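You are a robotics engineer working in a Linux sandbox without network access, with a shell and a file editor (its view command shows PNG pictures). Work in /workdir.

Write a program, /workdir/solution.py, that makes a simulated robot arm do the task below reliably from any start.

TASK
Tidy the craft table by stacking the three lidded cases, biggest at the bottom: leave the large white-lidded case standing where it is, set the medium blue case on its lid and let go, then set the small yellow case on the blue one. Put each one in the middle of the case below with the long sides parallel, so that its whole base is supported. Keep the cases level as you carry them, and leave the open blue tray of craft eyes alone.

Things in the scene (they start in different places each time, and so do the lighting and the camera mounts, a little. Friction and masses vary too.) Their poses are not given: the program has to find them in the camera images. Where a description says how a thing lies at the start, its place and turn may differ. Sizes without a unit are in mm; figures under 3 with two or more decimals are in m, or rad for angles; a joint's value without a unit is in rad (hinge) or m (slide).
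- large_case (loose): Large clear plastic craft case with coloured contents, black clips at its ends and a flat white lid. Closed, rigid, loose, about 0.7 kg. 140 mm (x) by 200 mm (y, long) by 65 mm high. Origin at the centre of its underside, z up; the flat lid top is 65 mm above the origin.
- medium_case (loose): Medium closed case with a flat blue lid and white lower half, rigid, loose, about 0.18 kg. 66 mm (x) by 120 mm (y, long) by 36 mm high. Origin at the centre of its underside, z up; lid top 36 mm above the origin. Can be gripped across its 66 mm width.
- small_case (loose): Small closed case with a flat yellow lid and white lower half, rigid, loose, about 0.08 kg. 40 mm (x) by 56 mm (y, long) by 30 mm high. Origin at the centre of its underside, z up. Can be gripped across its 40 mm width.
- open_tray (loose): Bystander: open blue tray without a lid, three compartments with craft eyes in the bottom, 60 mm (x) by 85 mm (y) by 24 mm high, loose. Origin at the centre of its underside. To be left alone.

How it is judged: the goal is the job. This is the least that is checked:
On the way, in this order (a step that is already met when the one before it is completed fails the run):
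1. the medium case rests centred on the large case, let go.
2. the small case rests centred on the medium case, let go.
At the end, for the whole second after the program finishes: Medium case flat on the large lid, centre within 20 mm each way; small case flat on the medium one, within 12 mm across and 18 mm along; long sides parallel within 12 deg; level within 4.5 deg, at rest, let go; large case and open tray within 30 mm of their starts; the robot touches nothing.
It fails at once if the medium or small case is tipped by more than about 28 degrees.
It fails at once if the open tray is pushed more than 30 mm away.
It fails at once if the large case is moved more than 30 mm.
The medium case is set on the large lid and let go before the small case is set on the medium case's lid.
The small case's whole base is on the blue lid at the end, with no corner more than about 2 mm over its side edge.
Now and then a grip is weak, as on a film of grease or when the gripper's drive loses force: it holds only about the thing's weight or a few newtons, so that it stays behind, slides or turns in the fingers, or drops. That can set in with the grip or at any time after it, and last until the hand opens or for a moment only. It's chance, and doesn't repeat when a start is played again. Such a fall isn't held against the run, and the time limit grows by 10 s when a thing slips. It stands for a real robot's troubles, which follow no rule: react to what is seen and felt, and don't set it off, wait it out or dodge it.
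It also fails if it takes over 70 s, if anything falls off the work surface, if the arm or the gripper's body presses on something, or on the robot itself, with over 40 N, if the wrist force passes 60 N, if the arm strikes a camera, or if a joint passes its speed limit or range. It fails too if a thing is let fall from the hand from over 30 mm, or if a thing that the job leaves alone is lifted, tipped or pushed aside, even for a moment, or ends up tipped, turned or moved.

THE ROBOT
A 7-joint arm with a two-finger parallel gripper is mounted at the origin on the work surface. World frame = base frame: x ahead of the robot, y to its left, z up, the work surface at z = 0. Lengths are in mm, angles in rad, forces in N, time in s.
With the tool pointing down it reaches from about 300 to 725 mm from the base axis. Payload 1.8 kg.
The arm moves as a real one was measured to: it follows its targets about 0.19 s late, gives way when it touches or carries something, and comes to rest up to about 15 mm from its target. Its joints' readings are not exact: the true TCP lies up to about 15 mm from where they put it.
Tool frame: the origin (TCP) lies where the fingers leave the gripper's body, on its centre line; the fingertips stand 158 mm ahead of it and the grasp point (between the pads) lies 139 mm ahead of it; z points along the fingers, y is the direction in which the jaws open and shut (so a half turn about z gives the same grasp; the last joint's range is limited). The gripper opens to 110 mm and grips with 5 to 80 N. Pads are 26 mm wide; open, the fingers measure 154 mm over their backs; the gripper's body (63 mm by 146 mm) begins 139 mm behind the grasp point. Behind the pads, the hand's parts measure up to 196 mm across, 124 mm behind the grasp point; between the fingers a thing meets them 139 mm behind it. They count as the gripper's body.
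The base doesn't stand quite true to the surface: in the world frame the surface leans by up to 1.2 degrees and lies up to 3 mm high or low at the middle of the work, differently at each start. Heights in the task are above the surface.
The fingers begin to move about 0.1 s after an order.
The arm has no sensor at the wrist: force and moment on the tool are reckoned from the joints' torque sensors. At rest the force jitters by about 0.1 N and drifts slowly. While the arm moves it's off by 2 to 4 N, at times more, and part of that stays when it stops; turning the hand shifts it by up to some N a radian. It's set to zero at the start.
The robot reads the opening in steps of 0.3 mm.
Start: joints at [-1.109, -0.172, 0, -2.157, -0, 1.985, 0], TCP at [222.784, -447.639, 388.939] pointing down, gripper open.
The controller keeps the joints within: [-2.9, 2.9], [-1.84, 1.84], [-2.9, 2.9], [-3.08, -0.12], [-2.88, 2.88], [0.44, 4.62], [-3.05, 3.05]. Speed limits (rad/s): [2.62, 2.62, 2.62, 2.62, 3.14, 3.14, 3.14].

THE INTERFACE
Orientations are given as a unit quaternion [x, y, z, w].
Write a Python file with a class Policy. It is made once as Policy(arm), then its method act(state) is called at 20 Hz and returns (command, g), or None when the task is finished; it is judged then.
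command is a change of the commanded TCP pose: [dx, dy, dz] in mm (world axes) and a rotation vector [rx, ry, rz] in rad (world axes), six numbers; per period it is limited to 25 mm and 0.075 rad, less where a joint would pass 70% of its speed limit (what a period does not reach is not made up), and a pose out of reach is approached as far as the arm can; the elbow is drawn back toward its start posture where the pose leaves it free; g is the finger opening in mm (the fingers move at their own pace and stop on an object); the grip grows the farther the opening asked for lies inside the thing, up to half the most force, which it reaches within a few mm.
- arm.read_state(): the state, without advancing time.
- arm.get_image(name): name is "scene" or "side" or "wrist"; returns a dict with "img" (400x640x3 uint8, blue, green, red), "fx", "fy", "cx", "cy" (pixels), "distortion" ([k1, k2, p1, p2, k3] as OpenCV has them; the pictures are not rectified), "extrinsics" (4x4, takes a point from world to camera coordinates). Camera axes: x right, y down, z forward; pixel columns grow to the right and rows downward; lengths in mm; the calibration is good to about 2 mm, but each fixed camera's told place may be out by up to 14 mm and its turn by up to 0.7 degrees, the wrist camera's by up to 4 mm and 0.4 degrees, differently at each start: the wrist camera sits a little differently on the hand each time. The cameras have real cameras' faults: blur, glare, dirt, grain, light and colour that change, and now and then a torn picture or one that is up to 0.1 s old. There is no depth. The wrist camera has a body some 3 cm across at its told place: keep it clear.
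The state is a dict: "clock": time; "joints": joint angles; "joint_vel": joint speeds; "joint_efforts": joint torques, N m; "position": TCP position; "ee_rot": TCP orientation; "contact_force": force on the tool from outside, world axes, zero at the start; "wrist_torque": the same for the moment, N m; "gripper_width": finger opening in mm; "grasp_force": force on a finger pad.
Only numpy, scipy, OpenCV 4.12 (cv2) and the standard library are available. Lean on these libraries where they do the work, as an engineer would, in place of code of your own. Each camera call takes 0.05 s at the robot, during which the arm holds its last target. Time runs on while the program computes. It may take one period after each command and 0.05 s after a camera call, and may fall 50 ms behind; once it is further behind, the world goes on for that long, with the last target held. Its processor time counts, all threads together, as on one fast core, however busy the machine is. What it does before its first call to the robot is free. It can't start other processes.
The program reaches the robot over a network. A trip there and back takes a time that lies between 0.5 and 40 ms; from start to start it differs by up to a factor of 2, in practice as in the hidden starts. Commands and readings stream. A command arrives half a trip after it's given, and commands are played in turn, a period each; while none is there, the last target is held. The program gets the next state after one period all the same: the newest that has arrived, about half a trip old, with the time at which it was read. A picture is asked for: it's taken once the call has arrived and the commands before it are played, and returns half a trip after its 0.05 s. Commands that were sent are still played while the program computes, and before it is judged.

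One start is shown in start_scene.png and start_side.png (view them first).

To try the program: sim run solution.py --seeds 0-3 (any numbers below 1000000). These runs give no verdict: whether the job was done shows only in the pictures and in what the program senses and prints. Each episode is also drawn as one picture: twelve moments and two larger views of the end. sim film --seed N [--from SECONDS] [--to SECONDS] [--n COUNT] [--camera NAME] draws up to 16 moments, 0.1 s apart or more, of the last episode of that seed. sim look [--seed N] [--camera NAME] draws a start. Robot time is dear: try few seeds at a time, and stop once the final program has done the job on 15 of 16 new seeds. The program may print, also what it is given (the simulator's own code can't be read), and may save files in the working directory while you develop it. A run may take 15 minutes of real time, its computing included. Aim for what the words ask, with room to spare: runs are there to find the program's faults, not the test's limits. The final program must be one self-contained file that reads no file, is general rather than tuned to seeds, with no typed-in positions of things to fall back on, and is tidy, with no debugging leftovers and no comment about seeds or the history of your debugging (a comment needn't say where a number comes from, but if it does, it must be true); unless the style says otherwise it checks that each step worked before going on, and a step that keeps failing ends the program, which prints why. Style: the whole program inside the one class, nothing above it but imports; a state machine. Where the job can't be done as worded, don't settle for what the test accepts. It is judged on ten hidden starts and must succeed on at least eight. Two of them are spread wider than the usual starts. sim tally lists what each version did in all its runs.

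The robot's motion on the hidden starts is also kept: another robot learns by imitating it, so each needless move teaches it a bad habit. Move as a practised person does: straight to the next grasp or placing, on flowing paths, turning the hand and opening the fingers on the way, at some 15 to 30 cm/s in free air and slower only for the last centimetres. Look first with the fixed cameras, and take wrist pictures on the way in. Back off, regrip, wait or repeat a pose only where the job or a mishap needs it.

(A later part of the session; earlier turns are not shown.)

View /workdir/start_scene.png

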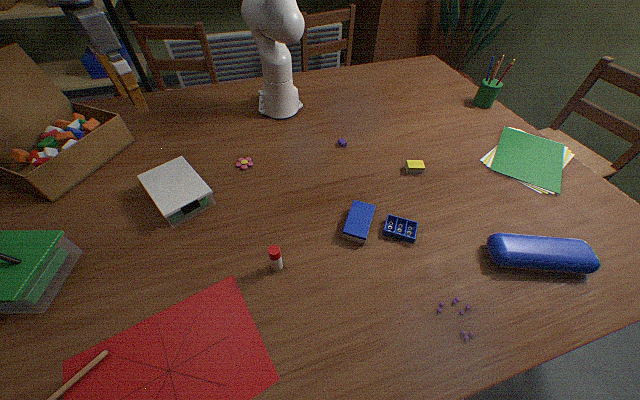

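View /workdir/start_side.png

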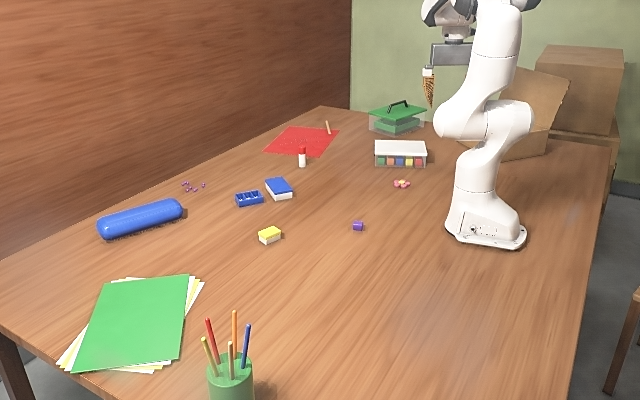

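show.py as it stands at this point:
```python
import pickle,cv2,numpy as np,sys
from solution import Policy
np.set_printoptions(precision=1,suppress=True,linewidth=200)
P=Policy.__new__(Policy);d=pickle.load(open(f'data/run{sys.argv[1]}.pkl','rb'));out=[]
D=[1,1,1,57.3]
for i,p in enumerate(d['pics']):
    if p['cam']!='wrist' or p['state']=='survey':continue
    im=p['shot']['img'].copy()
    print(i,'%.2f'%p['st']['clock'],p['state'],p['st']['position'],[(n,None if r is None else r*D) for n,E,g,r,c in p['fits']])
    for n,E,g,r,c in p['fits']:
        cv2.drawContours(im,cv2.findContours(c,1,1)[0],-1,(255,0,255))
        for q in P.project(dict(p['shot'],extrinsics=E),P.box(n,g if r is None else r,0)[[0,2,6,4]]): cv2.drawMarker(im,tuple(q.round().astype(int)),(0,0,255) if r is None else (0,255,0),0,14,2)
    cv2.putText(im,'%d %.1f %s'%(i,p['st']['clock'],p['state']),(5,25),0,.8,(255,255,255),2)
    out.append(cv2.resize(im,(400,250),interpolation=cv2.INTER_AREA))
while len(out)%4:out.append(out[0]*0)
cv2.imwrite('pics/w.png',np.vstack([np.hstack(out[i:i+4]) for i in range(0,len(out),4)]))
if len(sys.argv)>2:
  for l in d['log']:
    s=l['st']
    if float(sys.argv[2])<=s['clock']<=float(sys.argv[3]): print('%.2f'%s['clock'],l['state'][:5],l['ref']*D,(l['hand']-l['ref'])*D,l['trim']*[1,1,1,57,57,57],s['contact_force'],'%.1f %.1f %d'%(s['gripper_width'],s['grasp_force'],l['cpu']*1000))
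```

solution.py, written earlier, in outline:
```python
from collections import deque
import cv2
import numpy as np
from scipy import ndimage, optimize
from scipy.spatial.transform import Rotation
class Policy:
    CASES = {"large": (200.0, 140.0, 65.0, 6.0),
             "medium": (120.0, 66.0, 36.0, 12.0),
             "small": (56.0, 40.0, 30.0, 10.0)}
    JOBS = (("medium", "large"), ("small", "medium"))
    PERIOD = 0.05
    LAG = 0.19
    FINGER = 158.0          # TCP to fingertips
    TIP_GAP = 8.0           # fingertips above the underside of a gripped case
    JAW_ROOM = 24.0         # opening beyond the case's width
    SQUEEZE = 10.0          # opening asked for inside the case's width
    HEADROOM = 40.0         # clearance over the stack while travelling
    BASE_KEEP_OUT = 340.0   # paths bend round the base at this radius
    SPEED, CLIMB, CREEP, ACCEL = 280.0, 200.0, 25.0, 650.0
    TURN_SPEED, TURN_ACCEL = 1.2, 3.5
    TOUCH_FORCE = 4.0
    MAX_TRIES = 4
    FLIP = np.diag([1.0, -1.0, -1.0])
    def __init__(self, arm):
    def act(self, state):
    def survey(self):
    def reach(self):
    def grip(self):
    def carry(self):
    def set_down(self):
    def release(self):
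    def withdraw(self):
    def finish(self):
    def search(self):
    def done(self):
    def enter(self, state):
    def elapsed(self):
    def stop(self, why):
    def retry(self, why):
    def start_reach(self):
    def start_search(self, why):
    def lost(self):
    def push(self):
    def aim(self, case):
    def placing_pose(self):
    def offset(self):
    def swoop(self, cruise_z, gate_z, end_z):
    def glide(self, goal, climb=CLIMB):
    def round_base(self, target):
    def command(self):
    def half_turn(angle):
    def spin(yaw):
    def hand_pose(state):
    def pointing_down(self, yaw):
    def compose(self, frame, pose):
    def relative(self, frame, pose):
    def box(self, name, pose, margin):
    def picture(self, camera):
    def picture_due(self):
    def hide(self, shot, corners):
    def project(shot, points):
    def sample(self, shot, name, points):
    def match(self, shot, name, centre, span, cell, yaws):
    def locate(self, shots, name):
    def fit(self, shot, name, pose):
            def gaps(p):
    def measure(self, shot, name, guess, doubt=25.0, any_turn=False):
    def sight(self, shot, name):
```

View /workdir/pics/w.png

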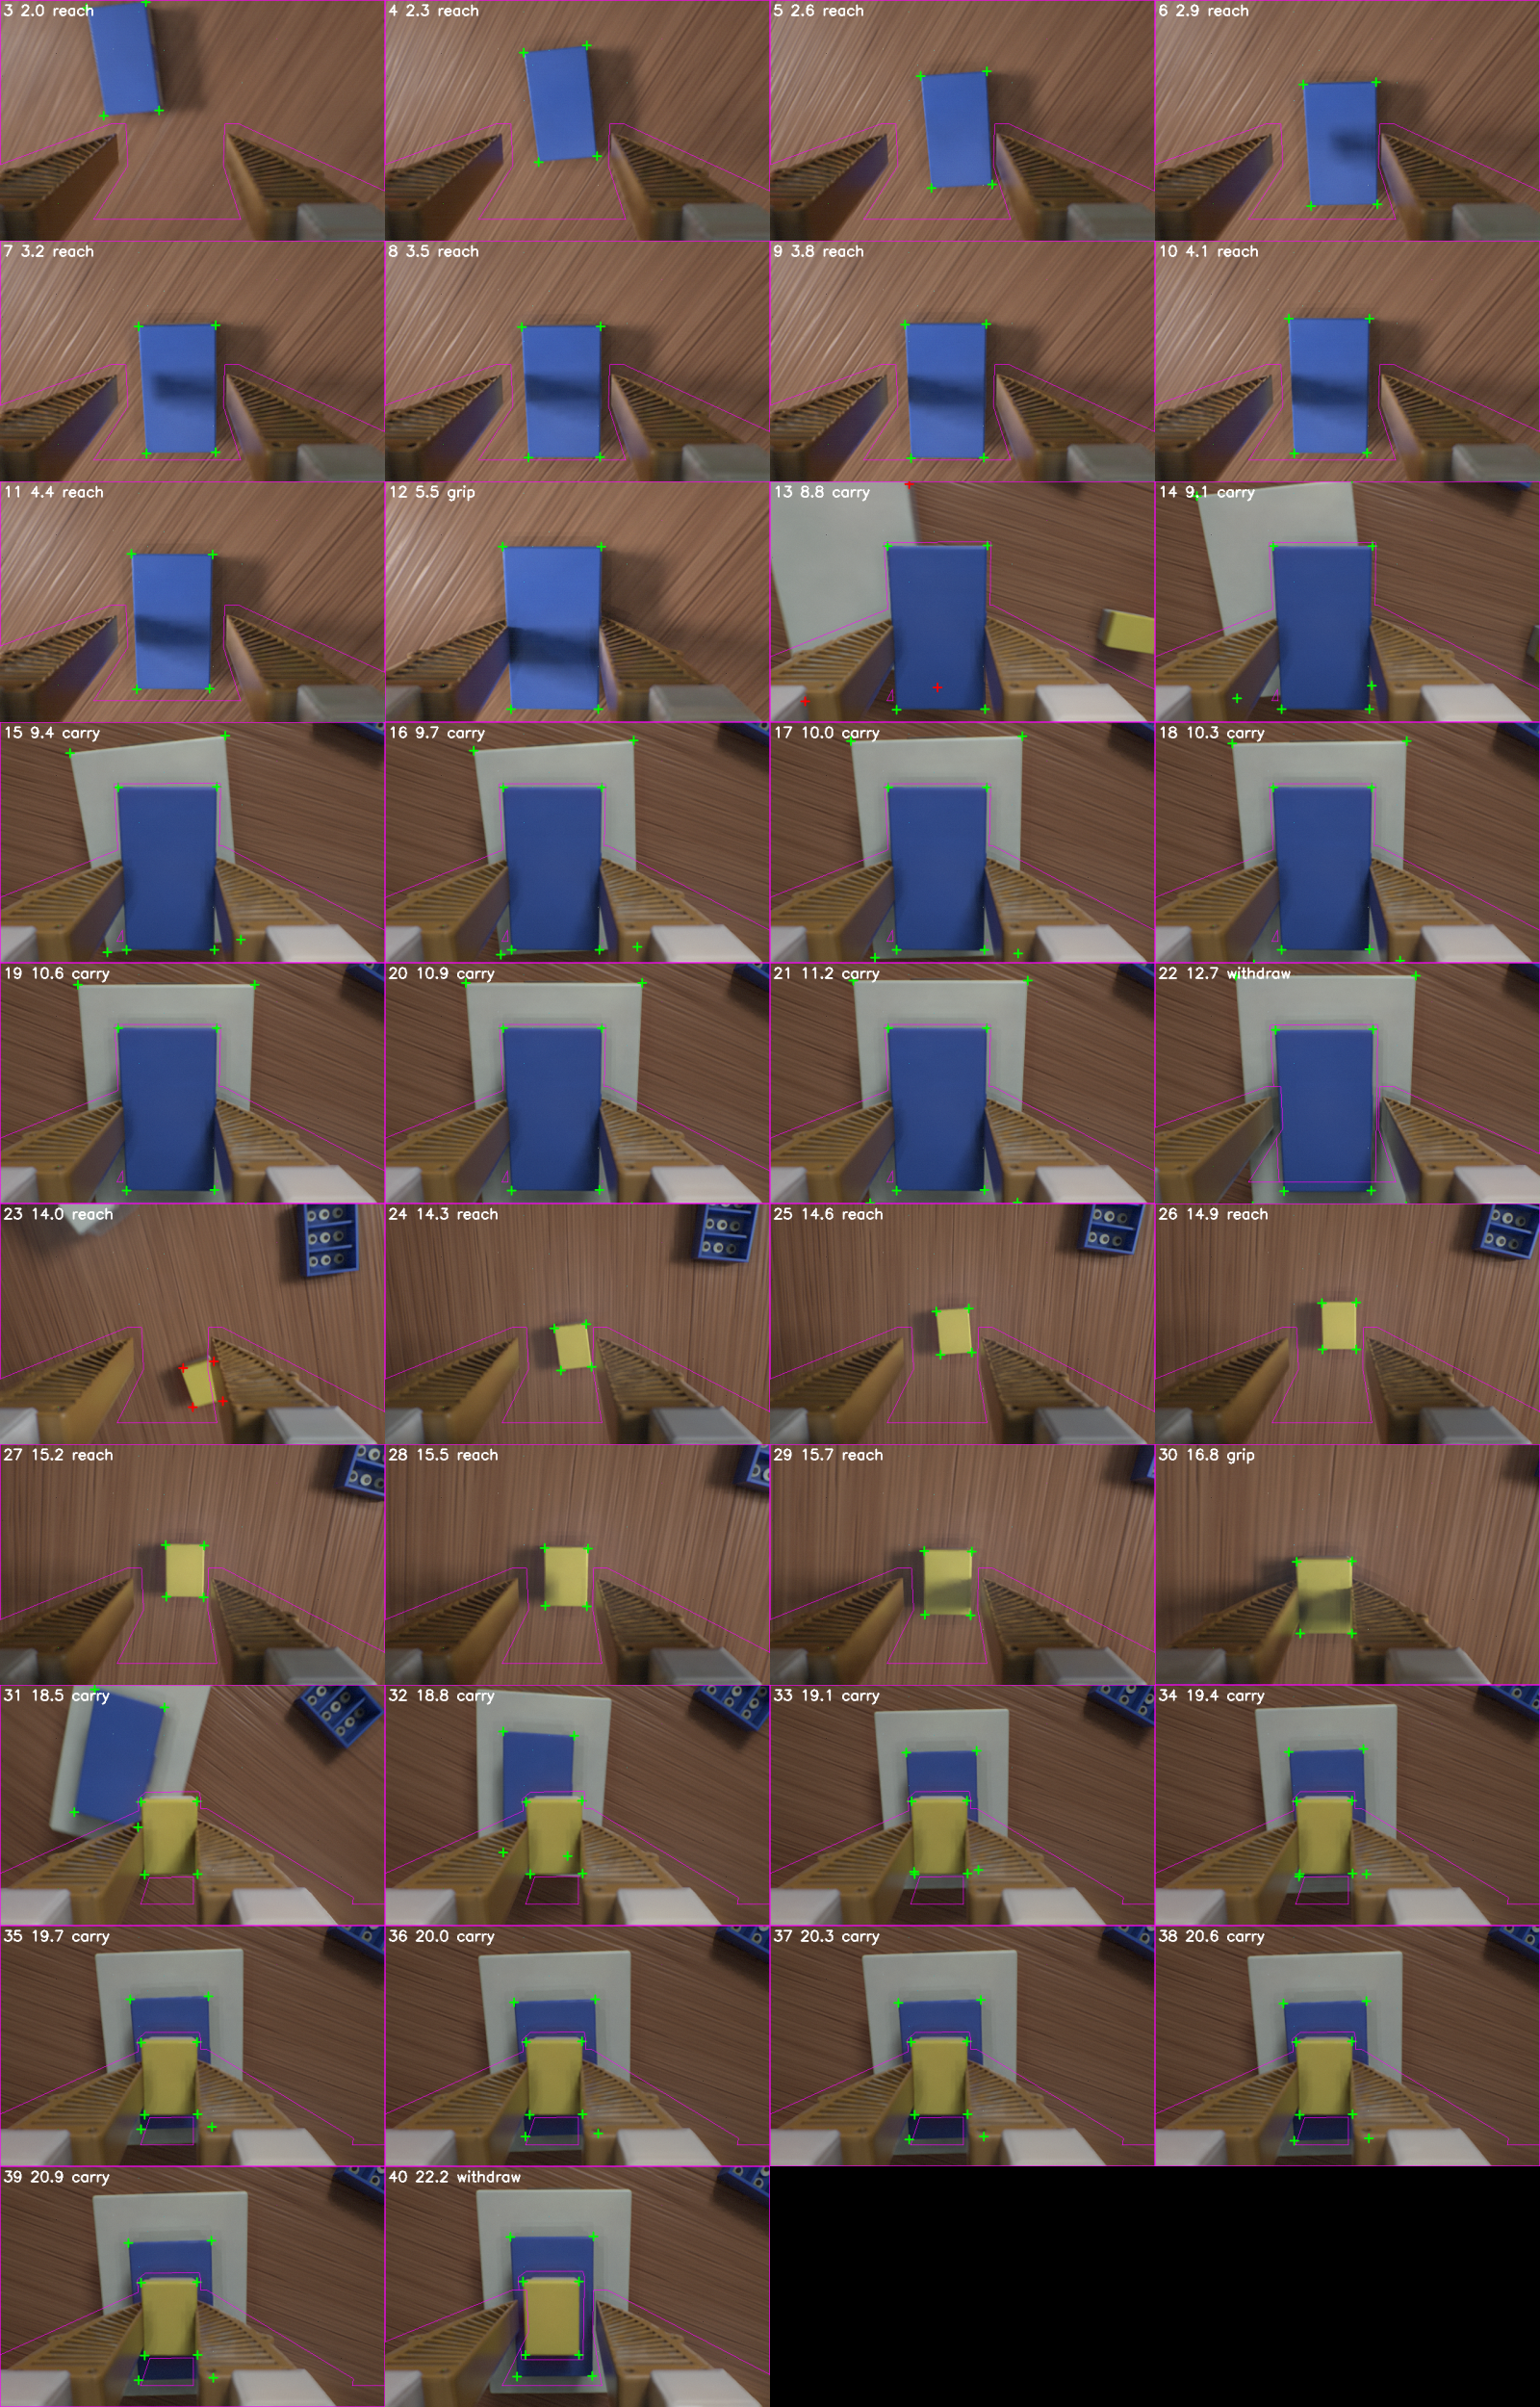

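```bash
cd /workdir; cat > kin.py <<'E'
import numpy as np
from scipy.spatial.transform import Rotation as R
DH=[(0,333,0),(0,0,-1),(0,316,1),(82.5,0,1),(-82.5,384,-1),(0,0,1),(88,0,1)]
def fk(q,tool=np.eye(4)):
    T=np.eye(4);ax=[]
    for (a,d,al),t in zip(DH,q):
        ca,sa=(1,0) if al==0 else (0,al);c,s=np.cos(t),np.sin(t)
        T=T@np.array([[c,-s,0,a],[s*ca,c*ca,-sa,-d*sa],[s*sa,c*sa,ca,d*ca],[0,0,0,1]]);ax.append((T[:3,2],T[:3,3]))
    T=T@tool
    return T,np.array([np.r_[np.cross(z,T[:3,3]-o),z] for z,o in ax]).T
Q0=np.array([-1.109,-0.172,0,-2.157,0,1.985,0])
def ik(q,p,r,tool):
    for i in range(4):
        T,J=fk(q,tool);Ji=np.linalg.pinv(J)
        q=q+Ji@np.r_[p-T[:3,3],(r*R.from_matrix(T[:3,:3]).inv()).as_rotvec()]+(i<2)*.1*(np.eye(7)-Ji@J)@(Q0-q)
    return q
def gettool(s):
    T=np.eye(4);T[:3,:3]=R.from_quat(s['ee_rot']).as_matrix();T[:3,3]=s['position'];return np.linalg.inv(fk(s['joints'])[0])@T
E
cat > idn.py <<'E'
import pickle,cv2
from kin import *
from solution import Policy
np.set_printoptions(precision=3,suppress=True,linewidth=200)
P=Policy.__new__(Policy);L=pickle.load(open('data/run1.pkl','rb'))['log']
tool=gettool(L[0]['st']);print(tool,gettool(L[150]['st']))
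q=Q0;C=[]
for l in L:
    q=ik(q,l['ref'][:3]+l['trim'][:3],R.from_rotvec(l['trim'][3:])*P.pointing_down(l['ref'][3]),tool);C.append(q)
C=np.array(C);t=np.array([l['st']['clock'] for l in L]);Q=np.array([l['st']['joints'] for l in L])
tt=np.arange(0,t[-1],.01)
tk=np.c_[t[1:]-.0499,t[1:]].ravel();Ck=np.stack([np.vstack([C[:1],C[:-2]]),C[:-1]],1).reshape(-1,7)
U=np.array([np.interp(tt,tk,c) for c in Ck.T]).T
from scipy.optimize import least_squares
def sim(u,p):
    d,tau,f,b,m=p;u=np.interp(tt-d,tt,u)+b;x=u[0]-b;v=0;o=[]
    for k in u:
        e=k-x;v+=((np.sign(e)*max(abs(e)-f,0)/tau)-v)*min(1,.01/m);x+=v*.01;o.append(x)
    return np.interp(t,tt,o)
im=np.full((1400,1500,3),255,'u1')
for j in range(7):
    r=least_squares(lambda p:sim(U[:,j],p)-Q[:,j],[.03,.17,.003,0,.04],x_scale=[.01,.01,.001,.001,.01]);print(j,r.x*[1,1,1000,1000,1],1000*r.fun.std())
    for y,c in((0*t,(0,0,0)),((np.interp(t-.22,tt,U[:,j])-Q[:,j])*3000,(255,0,0)),(r.fun*3000,(0,0,255)),(np.gradient(Q[:,j],t)*150,(0,160,0))):
        cv2.polylines(im,[np.c_[t*62,100+200*j-y].astype('i4')],False,c)
cv2.imwrite('pics/p.png',im)
E
python3 idn.py; python3 show.py 1 11.2 13 | grep -E '^[0-9]+\.'; python3 show.py 1 20.9 22.4 | grep -E '^[0-9]+\.'
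```

View /workdir/pics/p.png

```text
[[  1.    0.   -0.   -0. ]
 [ -0.    1.   -0.   -0. ]
 [  0.    0.    1.  190.5]
 [  0.    0.    0.    1. ]] [[  1.   -0.   -0.    0. ]
 [  0.    1.   -0.   -0. ]
 [  0.    0.    1.  190.5]
 [  0.    0.    0.    1. ]]
0 [  0.101   0.136 264.032 463.92    0.002] 155.90624369015396
1 [  0.16    0.06   33.009 -24.275   0.007] 30.54509476815967
2 [  -4.413    1.964  449.082 -301.342    0.001] 121.07859040653466
3 [ 0.115  0.218 10.752  1.656  0.007] 11.21426585724645
4 [ -2.042   8.063 383.743 309.021   0.005] 48.28951786203562
5 [ 0.204  0.045 19.567 15.536  0.007] 14.434016535670928
6 [  0.102   0.079  82.754 -77.634   0.007] 67.80492273363757
11.32 set_d [553.4 333.1 233.6  21.3] [1.5 0.5 5.5 0.1] [-4.5 -1.4  8.6  0.9 -0.8  0.7] [ 3.3  5.7 -2.5] 64.2 39.9 0
11.38 set_d [553.4 333.1 232.3  21.3] [1.  0.4 6.3 0.1] [-4.7 -1.4  8.6  0.9 -0.8  0.7] [ 3.5  5.9 -2.3] 64.2 39.9 0
11.43 set_d [553.4 333.1 231.1  21.3] [0.6 0.2 6.9 0.1] [-4.7 -1.5  8.6  0.9 -0.8  0.7] [ 3.4  5.8 -1.8] 64.2 39.9 1
11.47 set_d [553.4 333.1 229.8  21.3] [0.3 0.1 7.2 0. ] [-4.8 -1.5  8.6  1.  -0.8  0.7] [ 3.4  5.5 -1.5] 64.2 39.9 0
11.53 set_d [553.4 333.1 228.6  21.3] [-0.  -0.1  7.4  0. ] [-4.8 -1.4  8.6  1.  -0.8  0.7] [ 3.4  5.7 -1.3] 64.2 39.9 0
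11.57 set_d [553.4 333.1 227.3  21.3] [-0.4 -0.4  7.4  0. ] [-4.7 -1.4  8.6  1.  -0.7  0.7] [ 3.3  5.7 -1.3] 64.2 39.9 0
11.62 set_d [553.4 333.1 226.1  21.3] [-0.8 -0.7  7.5  0. ] [-4.6 -1.3  8.6  1.  -0.7  0.6] [ 3.   5.7 -1.4] 64.2 39.9 0
11.68 set_d [553.4 333.1 224.8  21.3] [-1.1 -0.9  7.6  0. ] [-4.5 -1.2  8.6  1.  -0.7  0.6] [ 3.   5.5 -1.4] 64.2 39.9 0
11.72 set_d [553.4 333.1 223.6  21.3] [-1.5 -1.2  7.8  0. ] [-4.3 -1.1  8.6  1.  -0.7  0.6] [ 2.8  5.6 -1.4] 64.2 39.9 0
11.78 set_d [553.4 333.1 222.3  21.3] [-1.7 -1.3  8.1  0. ] [-4.1 -0.9  8.6  1.  -0.7  0.6] [2.9 5.7 0.8] 64.2 39.9 0
11.82 set_d [553.4 333.1 221.1  21.3] [-1.6 -1.4  9.2  0. ] [-3.9 -0.7  8.6  1.  -0.7  0.6] [1.8 4.9 2.1] 64.2 39.9 0
11.88 set_d [553.4 333.1 219.8  21.3] [-1.6 -1.4 10.4  0. ] [-3.7 -0.6  8.6  1.  -0.7  0.6] [2.  4.8 2.1] 64.2 39.9 0
11.93 set_d [553.4 333.1 218.6  21.3] [-1.6 -1.4 11.6  0. ] [-3.5 -0.4  8.6  1.  -0.7  0.6] [1.8 4.7 2.9] 64.2 39.9 0
11.97 set_d [553.4 333.1 217.3  21.3] [-1.6 -1.5 12.8  0. ] [-3.5 -0.4  8.6  1.  -0.7  0.6] [1.5 4.5 3.9] 64.2 39.9 0
12.03 relea [553.4 333.1 217.7  21.3] [-1.5 -1.5 12.4  0. ] [-3.5 -0.4  8.6  1.  -0.7  0.6] [1.4 4.2 4.7] 64.2 39.9 0
12.07 relea [553.4 333.1 219.5  21.3] [-1.5 -1.5 10.7  0. ] [-3.5 -0.4  8.6  1.  -0.7  0.6] [1.2 4.2 5.1] 64.2 39.9 0
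12.12 relea [553.4 333.1 220.5  21.3] [-1.5 -1.5  9.6  0. ] [-3.5 -0.4  8.6  1.  -0.7  0.6] [1.2 3.9 5.8] 64.2 39.9 0
12.18 relea [553.4 333.1 221.1  21.3] [-1.4 -1.4  8.9  0. ] [-3.5 -0.4  8.6  1.  -0.7  0.6] [2.  5.  0.9] 67.5 0.0 0
12.22 relea [553.4 333.1 221.5  21.3] [-1.2 -1.2  8.1  0. ] [-3.4 -0.2  7.9  1.  -0.7  0.6] [2.  5.4 0.7] 80.0 0.0 0
12.28 withd [553.4 333.1 223.5  21.3] [-1.3 -1.2  5.5  0. ] [-3.2 -0.1  7.1  1.  -0.6  0.6] [1.9 5.3 0.5] 86.5 0.0 0
12.32 withd [553.4 333.1 227.2  21.3] [-1.4 -1.2  1.4 -0. ] [-3.   0.1  6.4  1.  -0.6  0.6] [1.9 5.2 0.7] 88.7 0.0 0
12.38 withd [553.4 333.1 232.4  21.3] [-1.6 -1.2 -4.1 -0. ] [-2.9  0.2  5.6  1.  -0.6  0.6] [1.8 5.2 0.6] 89.5 0.0 0
12.43 withd [553.4 333.1 239.3  21.3] [ -1.6  -1.1 -11.1  -0. ] [-2.7  0.3  4.9  1.  -0.5  0.6] [1.9 5.2 1. ] 89.8 0.0 0
12.47 withd [553.4 333.1 247.8  21.3] [ -1.7  -1.  -19.7  -0. ] [-2.5  0.4  4.2  1.  -0.5  0.6] [1.9 5.2 1. ] 90.0 0.0 1
12.53 withd [553.4 333.1 257.8  21.3] [ -1.8  -0.9 -29.7  -0. ] [-2.2  0.6  3.7  1.  -0.5  0.6] [1.9 5.2 0.7] 90.0 0.0 1
12.57 withd [553.4 333.1 267.4  21.3] [ -1.7  -0.8 -38.6  -0. ] [-2.   0.6  3.6  1.  -0.4  0.6] [1.6 5.4 0. ] 90.0 0.0 0
12.62 withd [553.4 333.1 275.9  21.3] [ -1.3  -0.5 -45.2  -0. ] [-1.9  0.7  4.   1.  -0.4  0.6] [ 1.2  5.7 -1.3] 90.0 0.0 0
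12.68 withd [553.4 333.1 283.3  21.3] [ -0.6  -0.1 -49.   -0. ] [-1.8  0.7  4.7  0.9 -0.3  0.6] [ 1.1  6.3 -1.2] 90.0 0.0 36
12.81 reach [553.6 331.4 289.5  21.8] [  1.1   2.1 -37.   -0.6] [-2.   0.7  5.5  0.9 -0.2  0.7] [ 0.6  6.3 -1.7] 90.0 0.0 0
12.86 reach [553.9 328.2 294.4  22.8] [  1.4   5.5 -33.5  -1.6] [-2.2  0.6  6.2  0.8 -0.1  0.7] [ 1.5  6.5 -0.4] 90.0 0.0 0
12.91 reach [554.3 323.4 297.7  24.3] [  1.1  10.5 -29.2  -3.1] [-2.4  0.5  7.   0.7 -0.   0.7] [ 2.1  6.1 -1.3] 90.0 0.0 1
12.96 reach [554.9 316.9 299.3  26.3] [  0.3  16.7 -23.9  -5. ] [-2.6  0.4  7.7  0.6  0.1  0.7] [ 2.1  6.6 -1. ] 90.0 0.0 0
20.98 carry [556.2 332.7 268.   20.8] [ 2.8  1.6 -2.8 -0.9] [-3.3 -2.7  3.6 -0.2 -1.3  0.6] [ 1.9  4.9 -0.9] 37.8 40.0 0
21.02 set_d [556.1 332.7 266.7  20.8] [ 2.3  1.3 -1.5 -0.8] [-3.6 -2.9  3.6 -0.2 -1.2  0.7] [ 1.9  4.9 -1.1] 37.8 40.0 0
21.07 set_d [556.1 332.7 265.5  20.8] [ 2.   1.1 -0.1 -0.8] [-3.8 -3.   3.6 -0.1 -1.2  0.8] [ 2.   4.7 -1. ] 37.8 40.0 0
21.12 set_d [556.1 332.7 264.2  20.8] [ 1.7  0.8  1.3 -0.7] [-4.  -3.1  3.6 -0.1 -1.2  0.9] [ 2.   4.7 -1.2] 37.8 40.0 0
21.18 set_d [556.1 332.7 263.   20.8] [ 1.4  0.6  2.6 -0.6] [-4.1 -3.2  3.6 -0.1 -1.2  0.9] [ 2.6  4.8 -1.3] 37.8 40.0 0
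21.23 set_d [556.1 332.7 261.7  20.8] [ 1.1  0.4  3.7 -0.5] [-4.3 -3.3  3.6 -0.1 -1.2  1. ] [ 2.5  4.8 -1.2] 37.8 40.0 0
21.27 set_d [556.1 332.7 260.5  20.8] [ 0.8  0.2  4.5 -0.4] [-4.3 -3.3  3.6 -0.  -1.2  1.1] [1.9 5.2 0.7] 37.8 40.0 0
21.32 set_d [556.1 332.7 259.2  20.8] [ 0.6  0.1  5.6 -0.3] [-4.4 -3.3  3.6 -0.  -1.2  1.1] [2.1 5.1 0.7] 37.8 40.0 0
21.38 set_d [556.1 332.7 258.   20.8] [ 0.5 -0.   6.8 -0.2] [-4.5 -3.3  3.6  0.  -1.1  1.1] [1.5 4.8 2.4] 37.8 40.0 0
21.43 set_d [556.1 332.7 256.7  20.8] [ 0.4 -0.1  8.  -0.2] [-4.5 -3.3  3.6  0.  -1.1  1.1] [1.7 5.1 2. ] 37.8 40.0 1
21.48 set_d [556.1 332.7 255.5  20.8] [ 0.2 -0.2  9.2 -0.1] [-4.5 -3.2  3.6  0.  -1.1  1.2] [1.4 5.1 3. ] 37.8 40.0 1
21.52 set_d [556.1 332.7 254.2  20.8] [ 0.1 -0.3 10.4 -0. ] [-4.6 -3.2  3.6  0.1 -1.   1.2] [1.4 5.1 3.5] 37.8 40.0 0
21.57 set_d [556.1 332.7 253.   20.8] [-0.1 -0.4 11.5  0. ] [-4.6 -3.2  3.6  0.1 -1.   1.2] [1.2 5.  4.3] 37.8 40.0 0
21.62 relea [556.1 332.7 253.4  20.8] [-0.2 -0.5 11.   0.1] [-4.6 -3.2  3.6  0.1 -1.   1.2] [1.  4.8 5.2] 37.8 40.0 0
21.68 relea [556.1 332.7 255.1  20.8] [-0.3 -0.5  9.2  0.1] [-4.6 -3.2  3.6  0.1 -1.   1.2] [1.  4.9 5.6] 37.8 40.0 0
21.73 relea [556.1 332.7 256.2  20.8] [-0.3 -0.5  8.2  0.1] [-4.6 -3.2  3.6  0.1 -1.   1.2] [0.7 4.8 6.4] 37.8 40.0 0
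21.77 relea [556.1 332.7 256.8  20.8] [-0.4 -0.5  7.5  0.2] [-4.6 -3.2  3.6  0.1 -1.   1.2] [2.4 5.5 1.5] 41.1 0.0 0
21.82 relea [556.1 332.7 257.2  20.8] [-0.8 -0.8  6.1  0.2] [-4.5 -3.1  2.8  0.1 -1.   1.1] [2.  5.8 1.1] 53.9 0.0 0
21.88 withd [556.1 332.7 259.2  20.8] [-1.1 -1.1  3.3  0.2] [-4.3 -3.   2.1  0.1 -0.9  1.1] [1.9 4.2 5.9] 60.4 4.1 0
21.93 withd [556.1 332.7 262.8  20.8] [-0.7 -1.6 -0.   0.2] [-4.2 -2.8  1.3  0.1 -0.8  1.1] [0.9 4.8 3. ] 62.8 1.1 0
21.98 withd [556.1 332.7 268.1  20.8] [-0.5 -2.2 -5.4  0.2] [-4.2 -2.5  0.6  0.1 -0.7  1.1] [0.3 5.6 3. ] 63.6 1.7 0
22.02 withd [556.1 332.7 274.9  20.8] [ -0.4  -2.2 -12.3   0.2] [-4.1 -2.3 -0.1  0.1 -0.7  1. ] [0.5 5.4 3.3] 63.9 1.6 1
22.07 withd [556.1 332.7 283.4  20.8] [ -0.5  -2.2 -20.7   0.2] [-4.1 -2.  -0.8  0.1 -0.6  1. ] [0.9 5.1 2.6] 63.9 1.4 0
22.12 withd [556.1 332.7 293.3  20.8] [ -0.4  -2.2 -30.2   0.2] [-4.  -1.7 -1.1  0.2 -0.5  1. ] [0.6 5.  0.7] 63.9 0.6 0
22.18 withd [556.1 332.7 302.   20.8] [ -0.4  -2.1 -38.4   0.2] [-4.  -1.5 -1.1  0.2 -0.4  1. ] [ 1.   5.6 -0.9] 63.9 0.0 0
22.23 withd [556.1 332.7 309.6  20.8] [ -0.4  -1.9 -44.8   0.2] [-3.9 -1.2 -0.6  0.2 -0.3  0.9] [ 1.2  5.1 -1.7] 63.9 0.0 33
22.36 finis [556.1 332.7 316.   20.8] [ -0.7  -1.4 -40.3   0.3] [-3.8 -1.1  0.2  0.2 -0.3  0.9] [ 1.2  5.6 -1.8] 63.9 0.0 0
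/workdir/idn.py:18: RuntimeWarning: overflow encountered in scalar add
  e=k-x;v+=((np.sign(e)*max(abs(e)-f,0)/tau)-v)*min(1,.01/m);x+=v*.01;o.append(x)
scipy/optimize/_lsq/trf.py:527: RuntimeWarning: overflow encountered in dot
  cost_new = 0.5 * np.dot(f_new, f_new)
/workdir/idn.py:18: RuntimeWarning: overflow encountered in scalar multiply
  e=k-x;v+=((np.sign(e)*max(abs(e)-f,0)/tau)-v)*min(1,.01/m);x+=v*.01;o.append(x)
```

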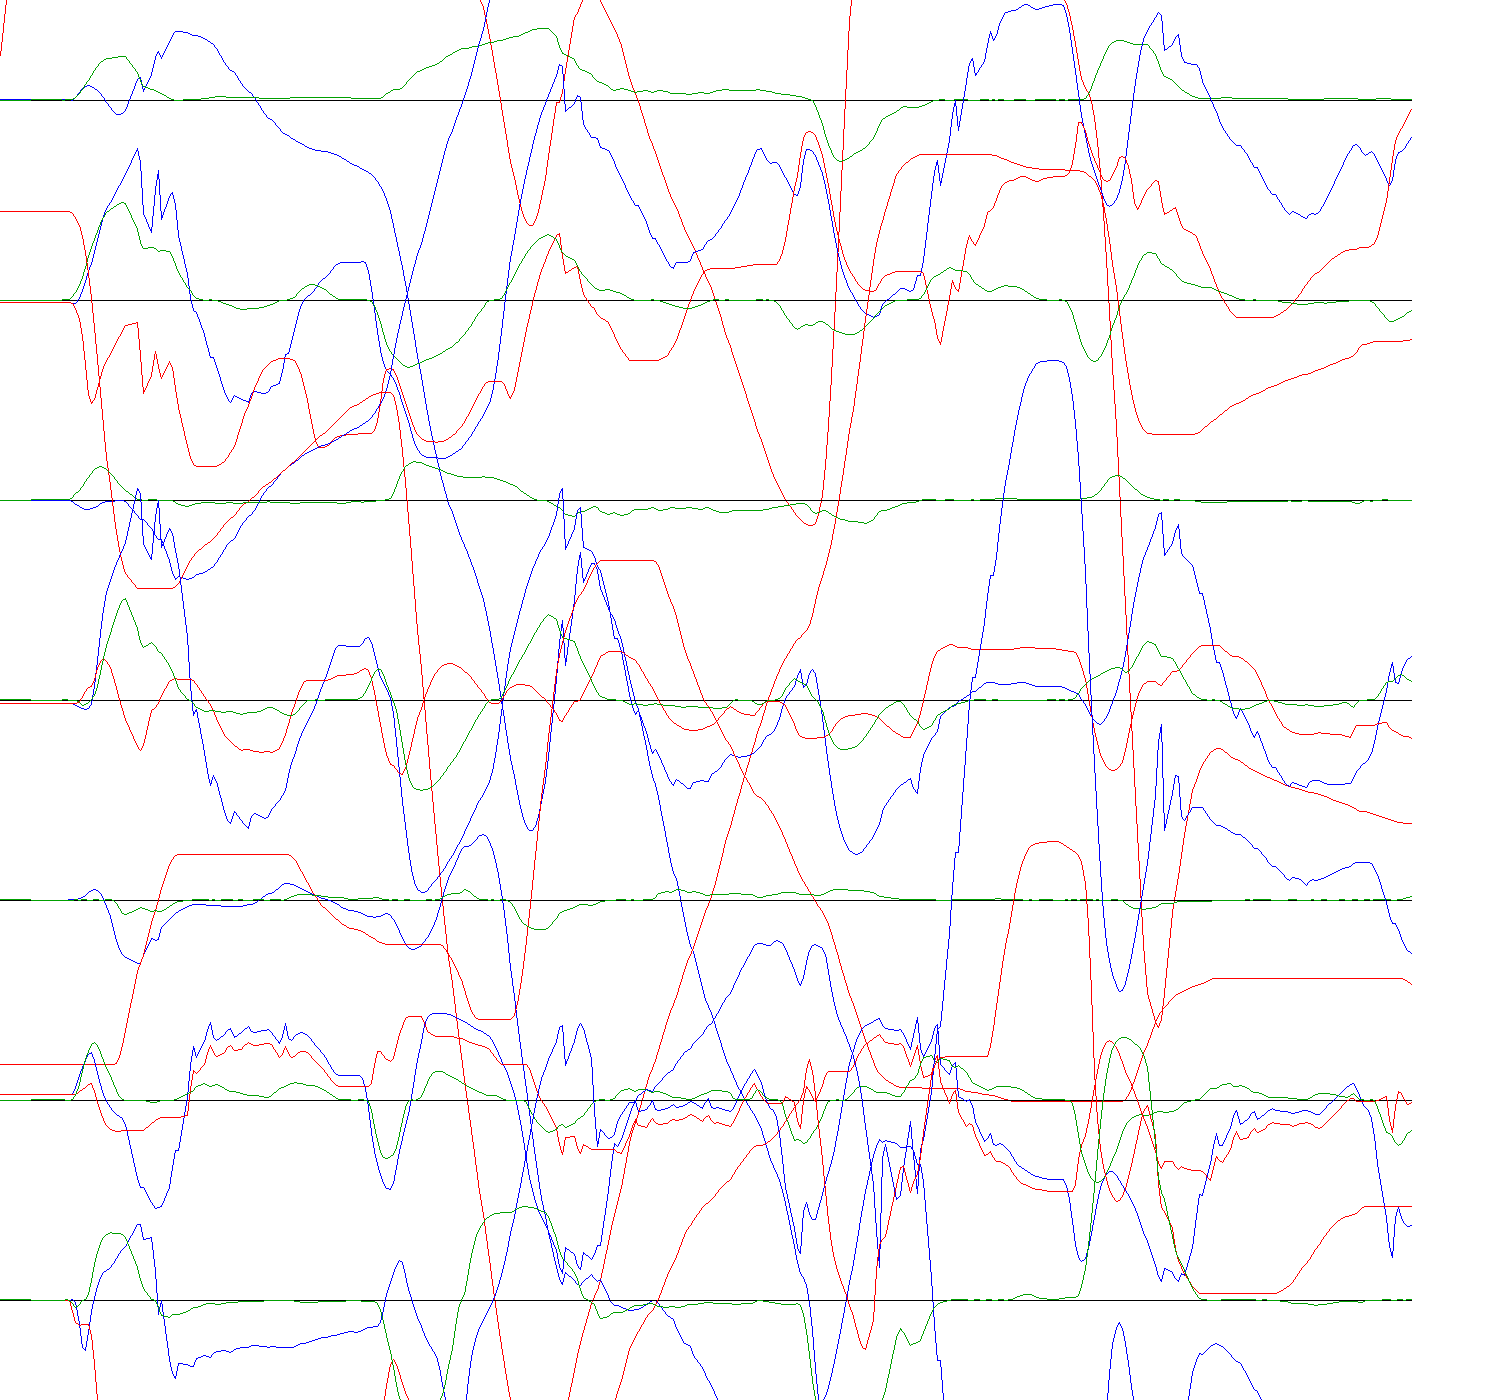

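```bash
cd /workdir; sed -i 's/+(i<2)\*.1\*.*$//' kin.py; sed -i "s/q=ik(q,/q=ik(l['st']['joints'],/; s/x_scale=/bounds=([0,.05,0,-.03,.01],[.2,.5,.04,.03,.2]),x_scale=/" idn.py; python3 idn.py | tail -7
```

View /workdir/pics/p.png

```text
0 [ 0.049  0.138  3.821 11.951  0.118] 13.293307877684864
1 [ 0.132  0.164 11.38   9.556  0.022] 9.104592939324613
2 [  0.      0.129   9.947 -18.219   0.01 ] 11.029522293969745
3 [ 0.118  0.206 12.937  4.996  0.01 ] 10.76312908607386
4 [ 0.     0.304 15.568  6.179  0.028] 5.626485890765175
5 [ 0.078  0.097 31.713  6.192  0.14 ] 6.535427136113131
6 [ 0.099  0.136 15.487 -0.774  0.01 ] 6.201408468619712
```

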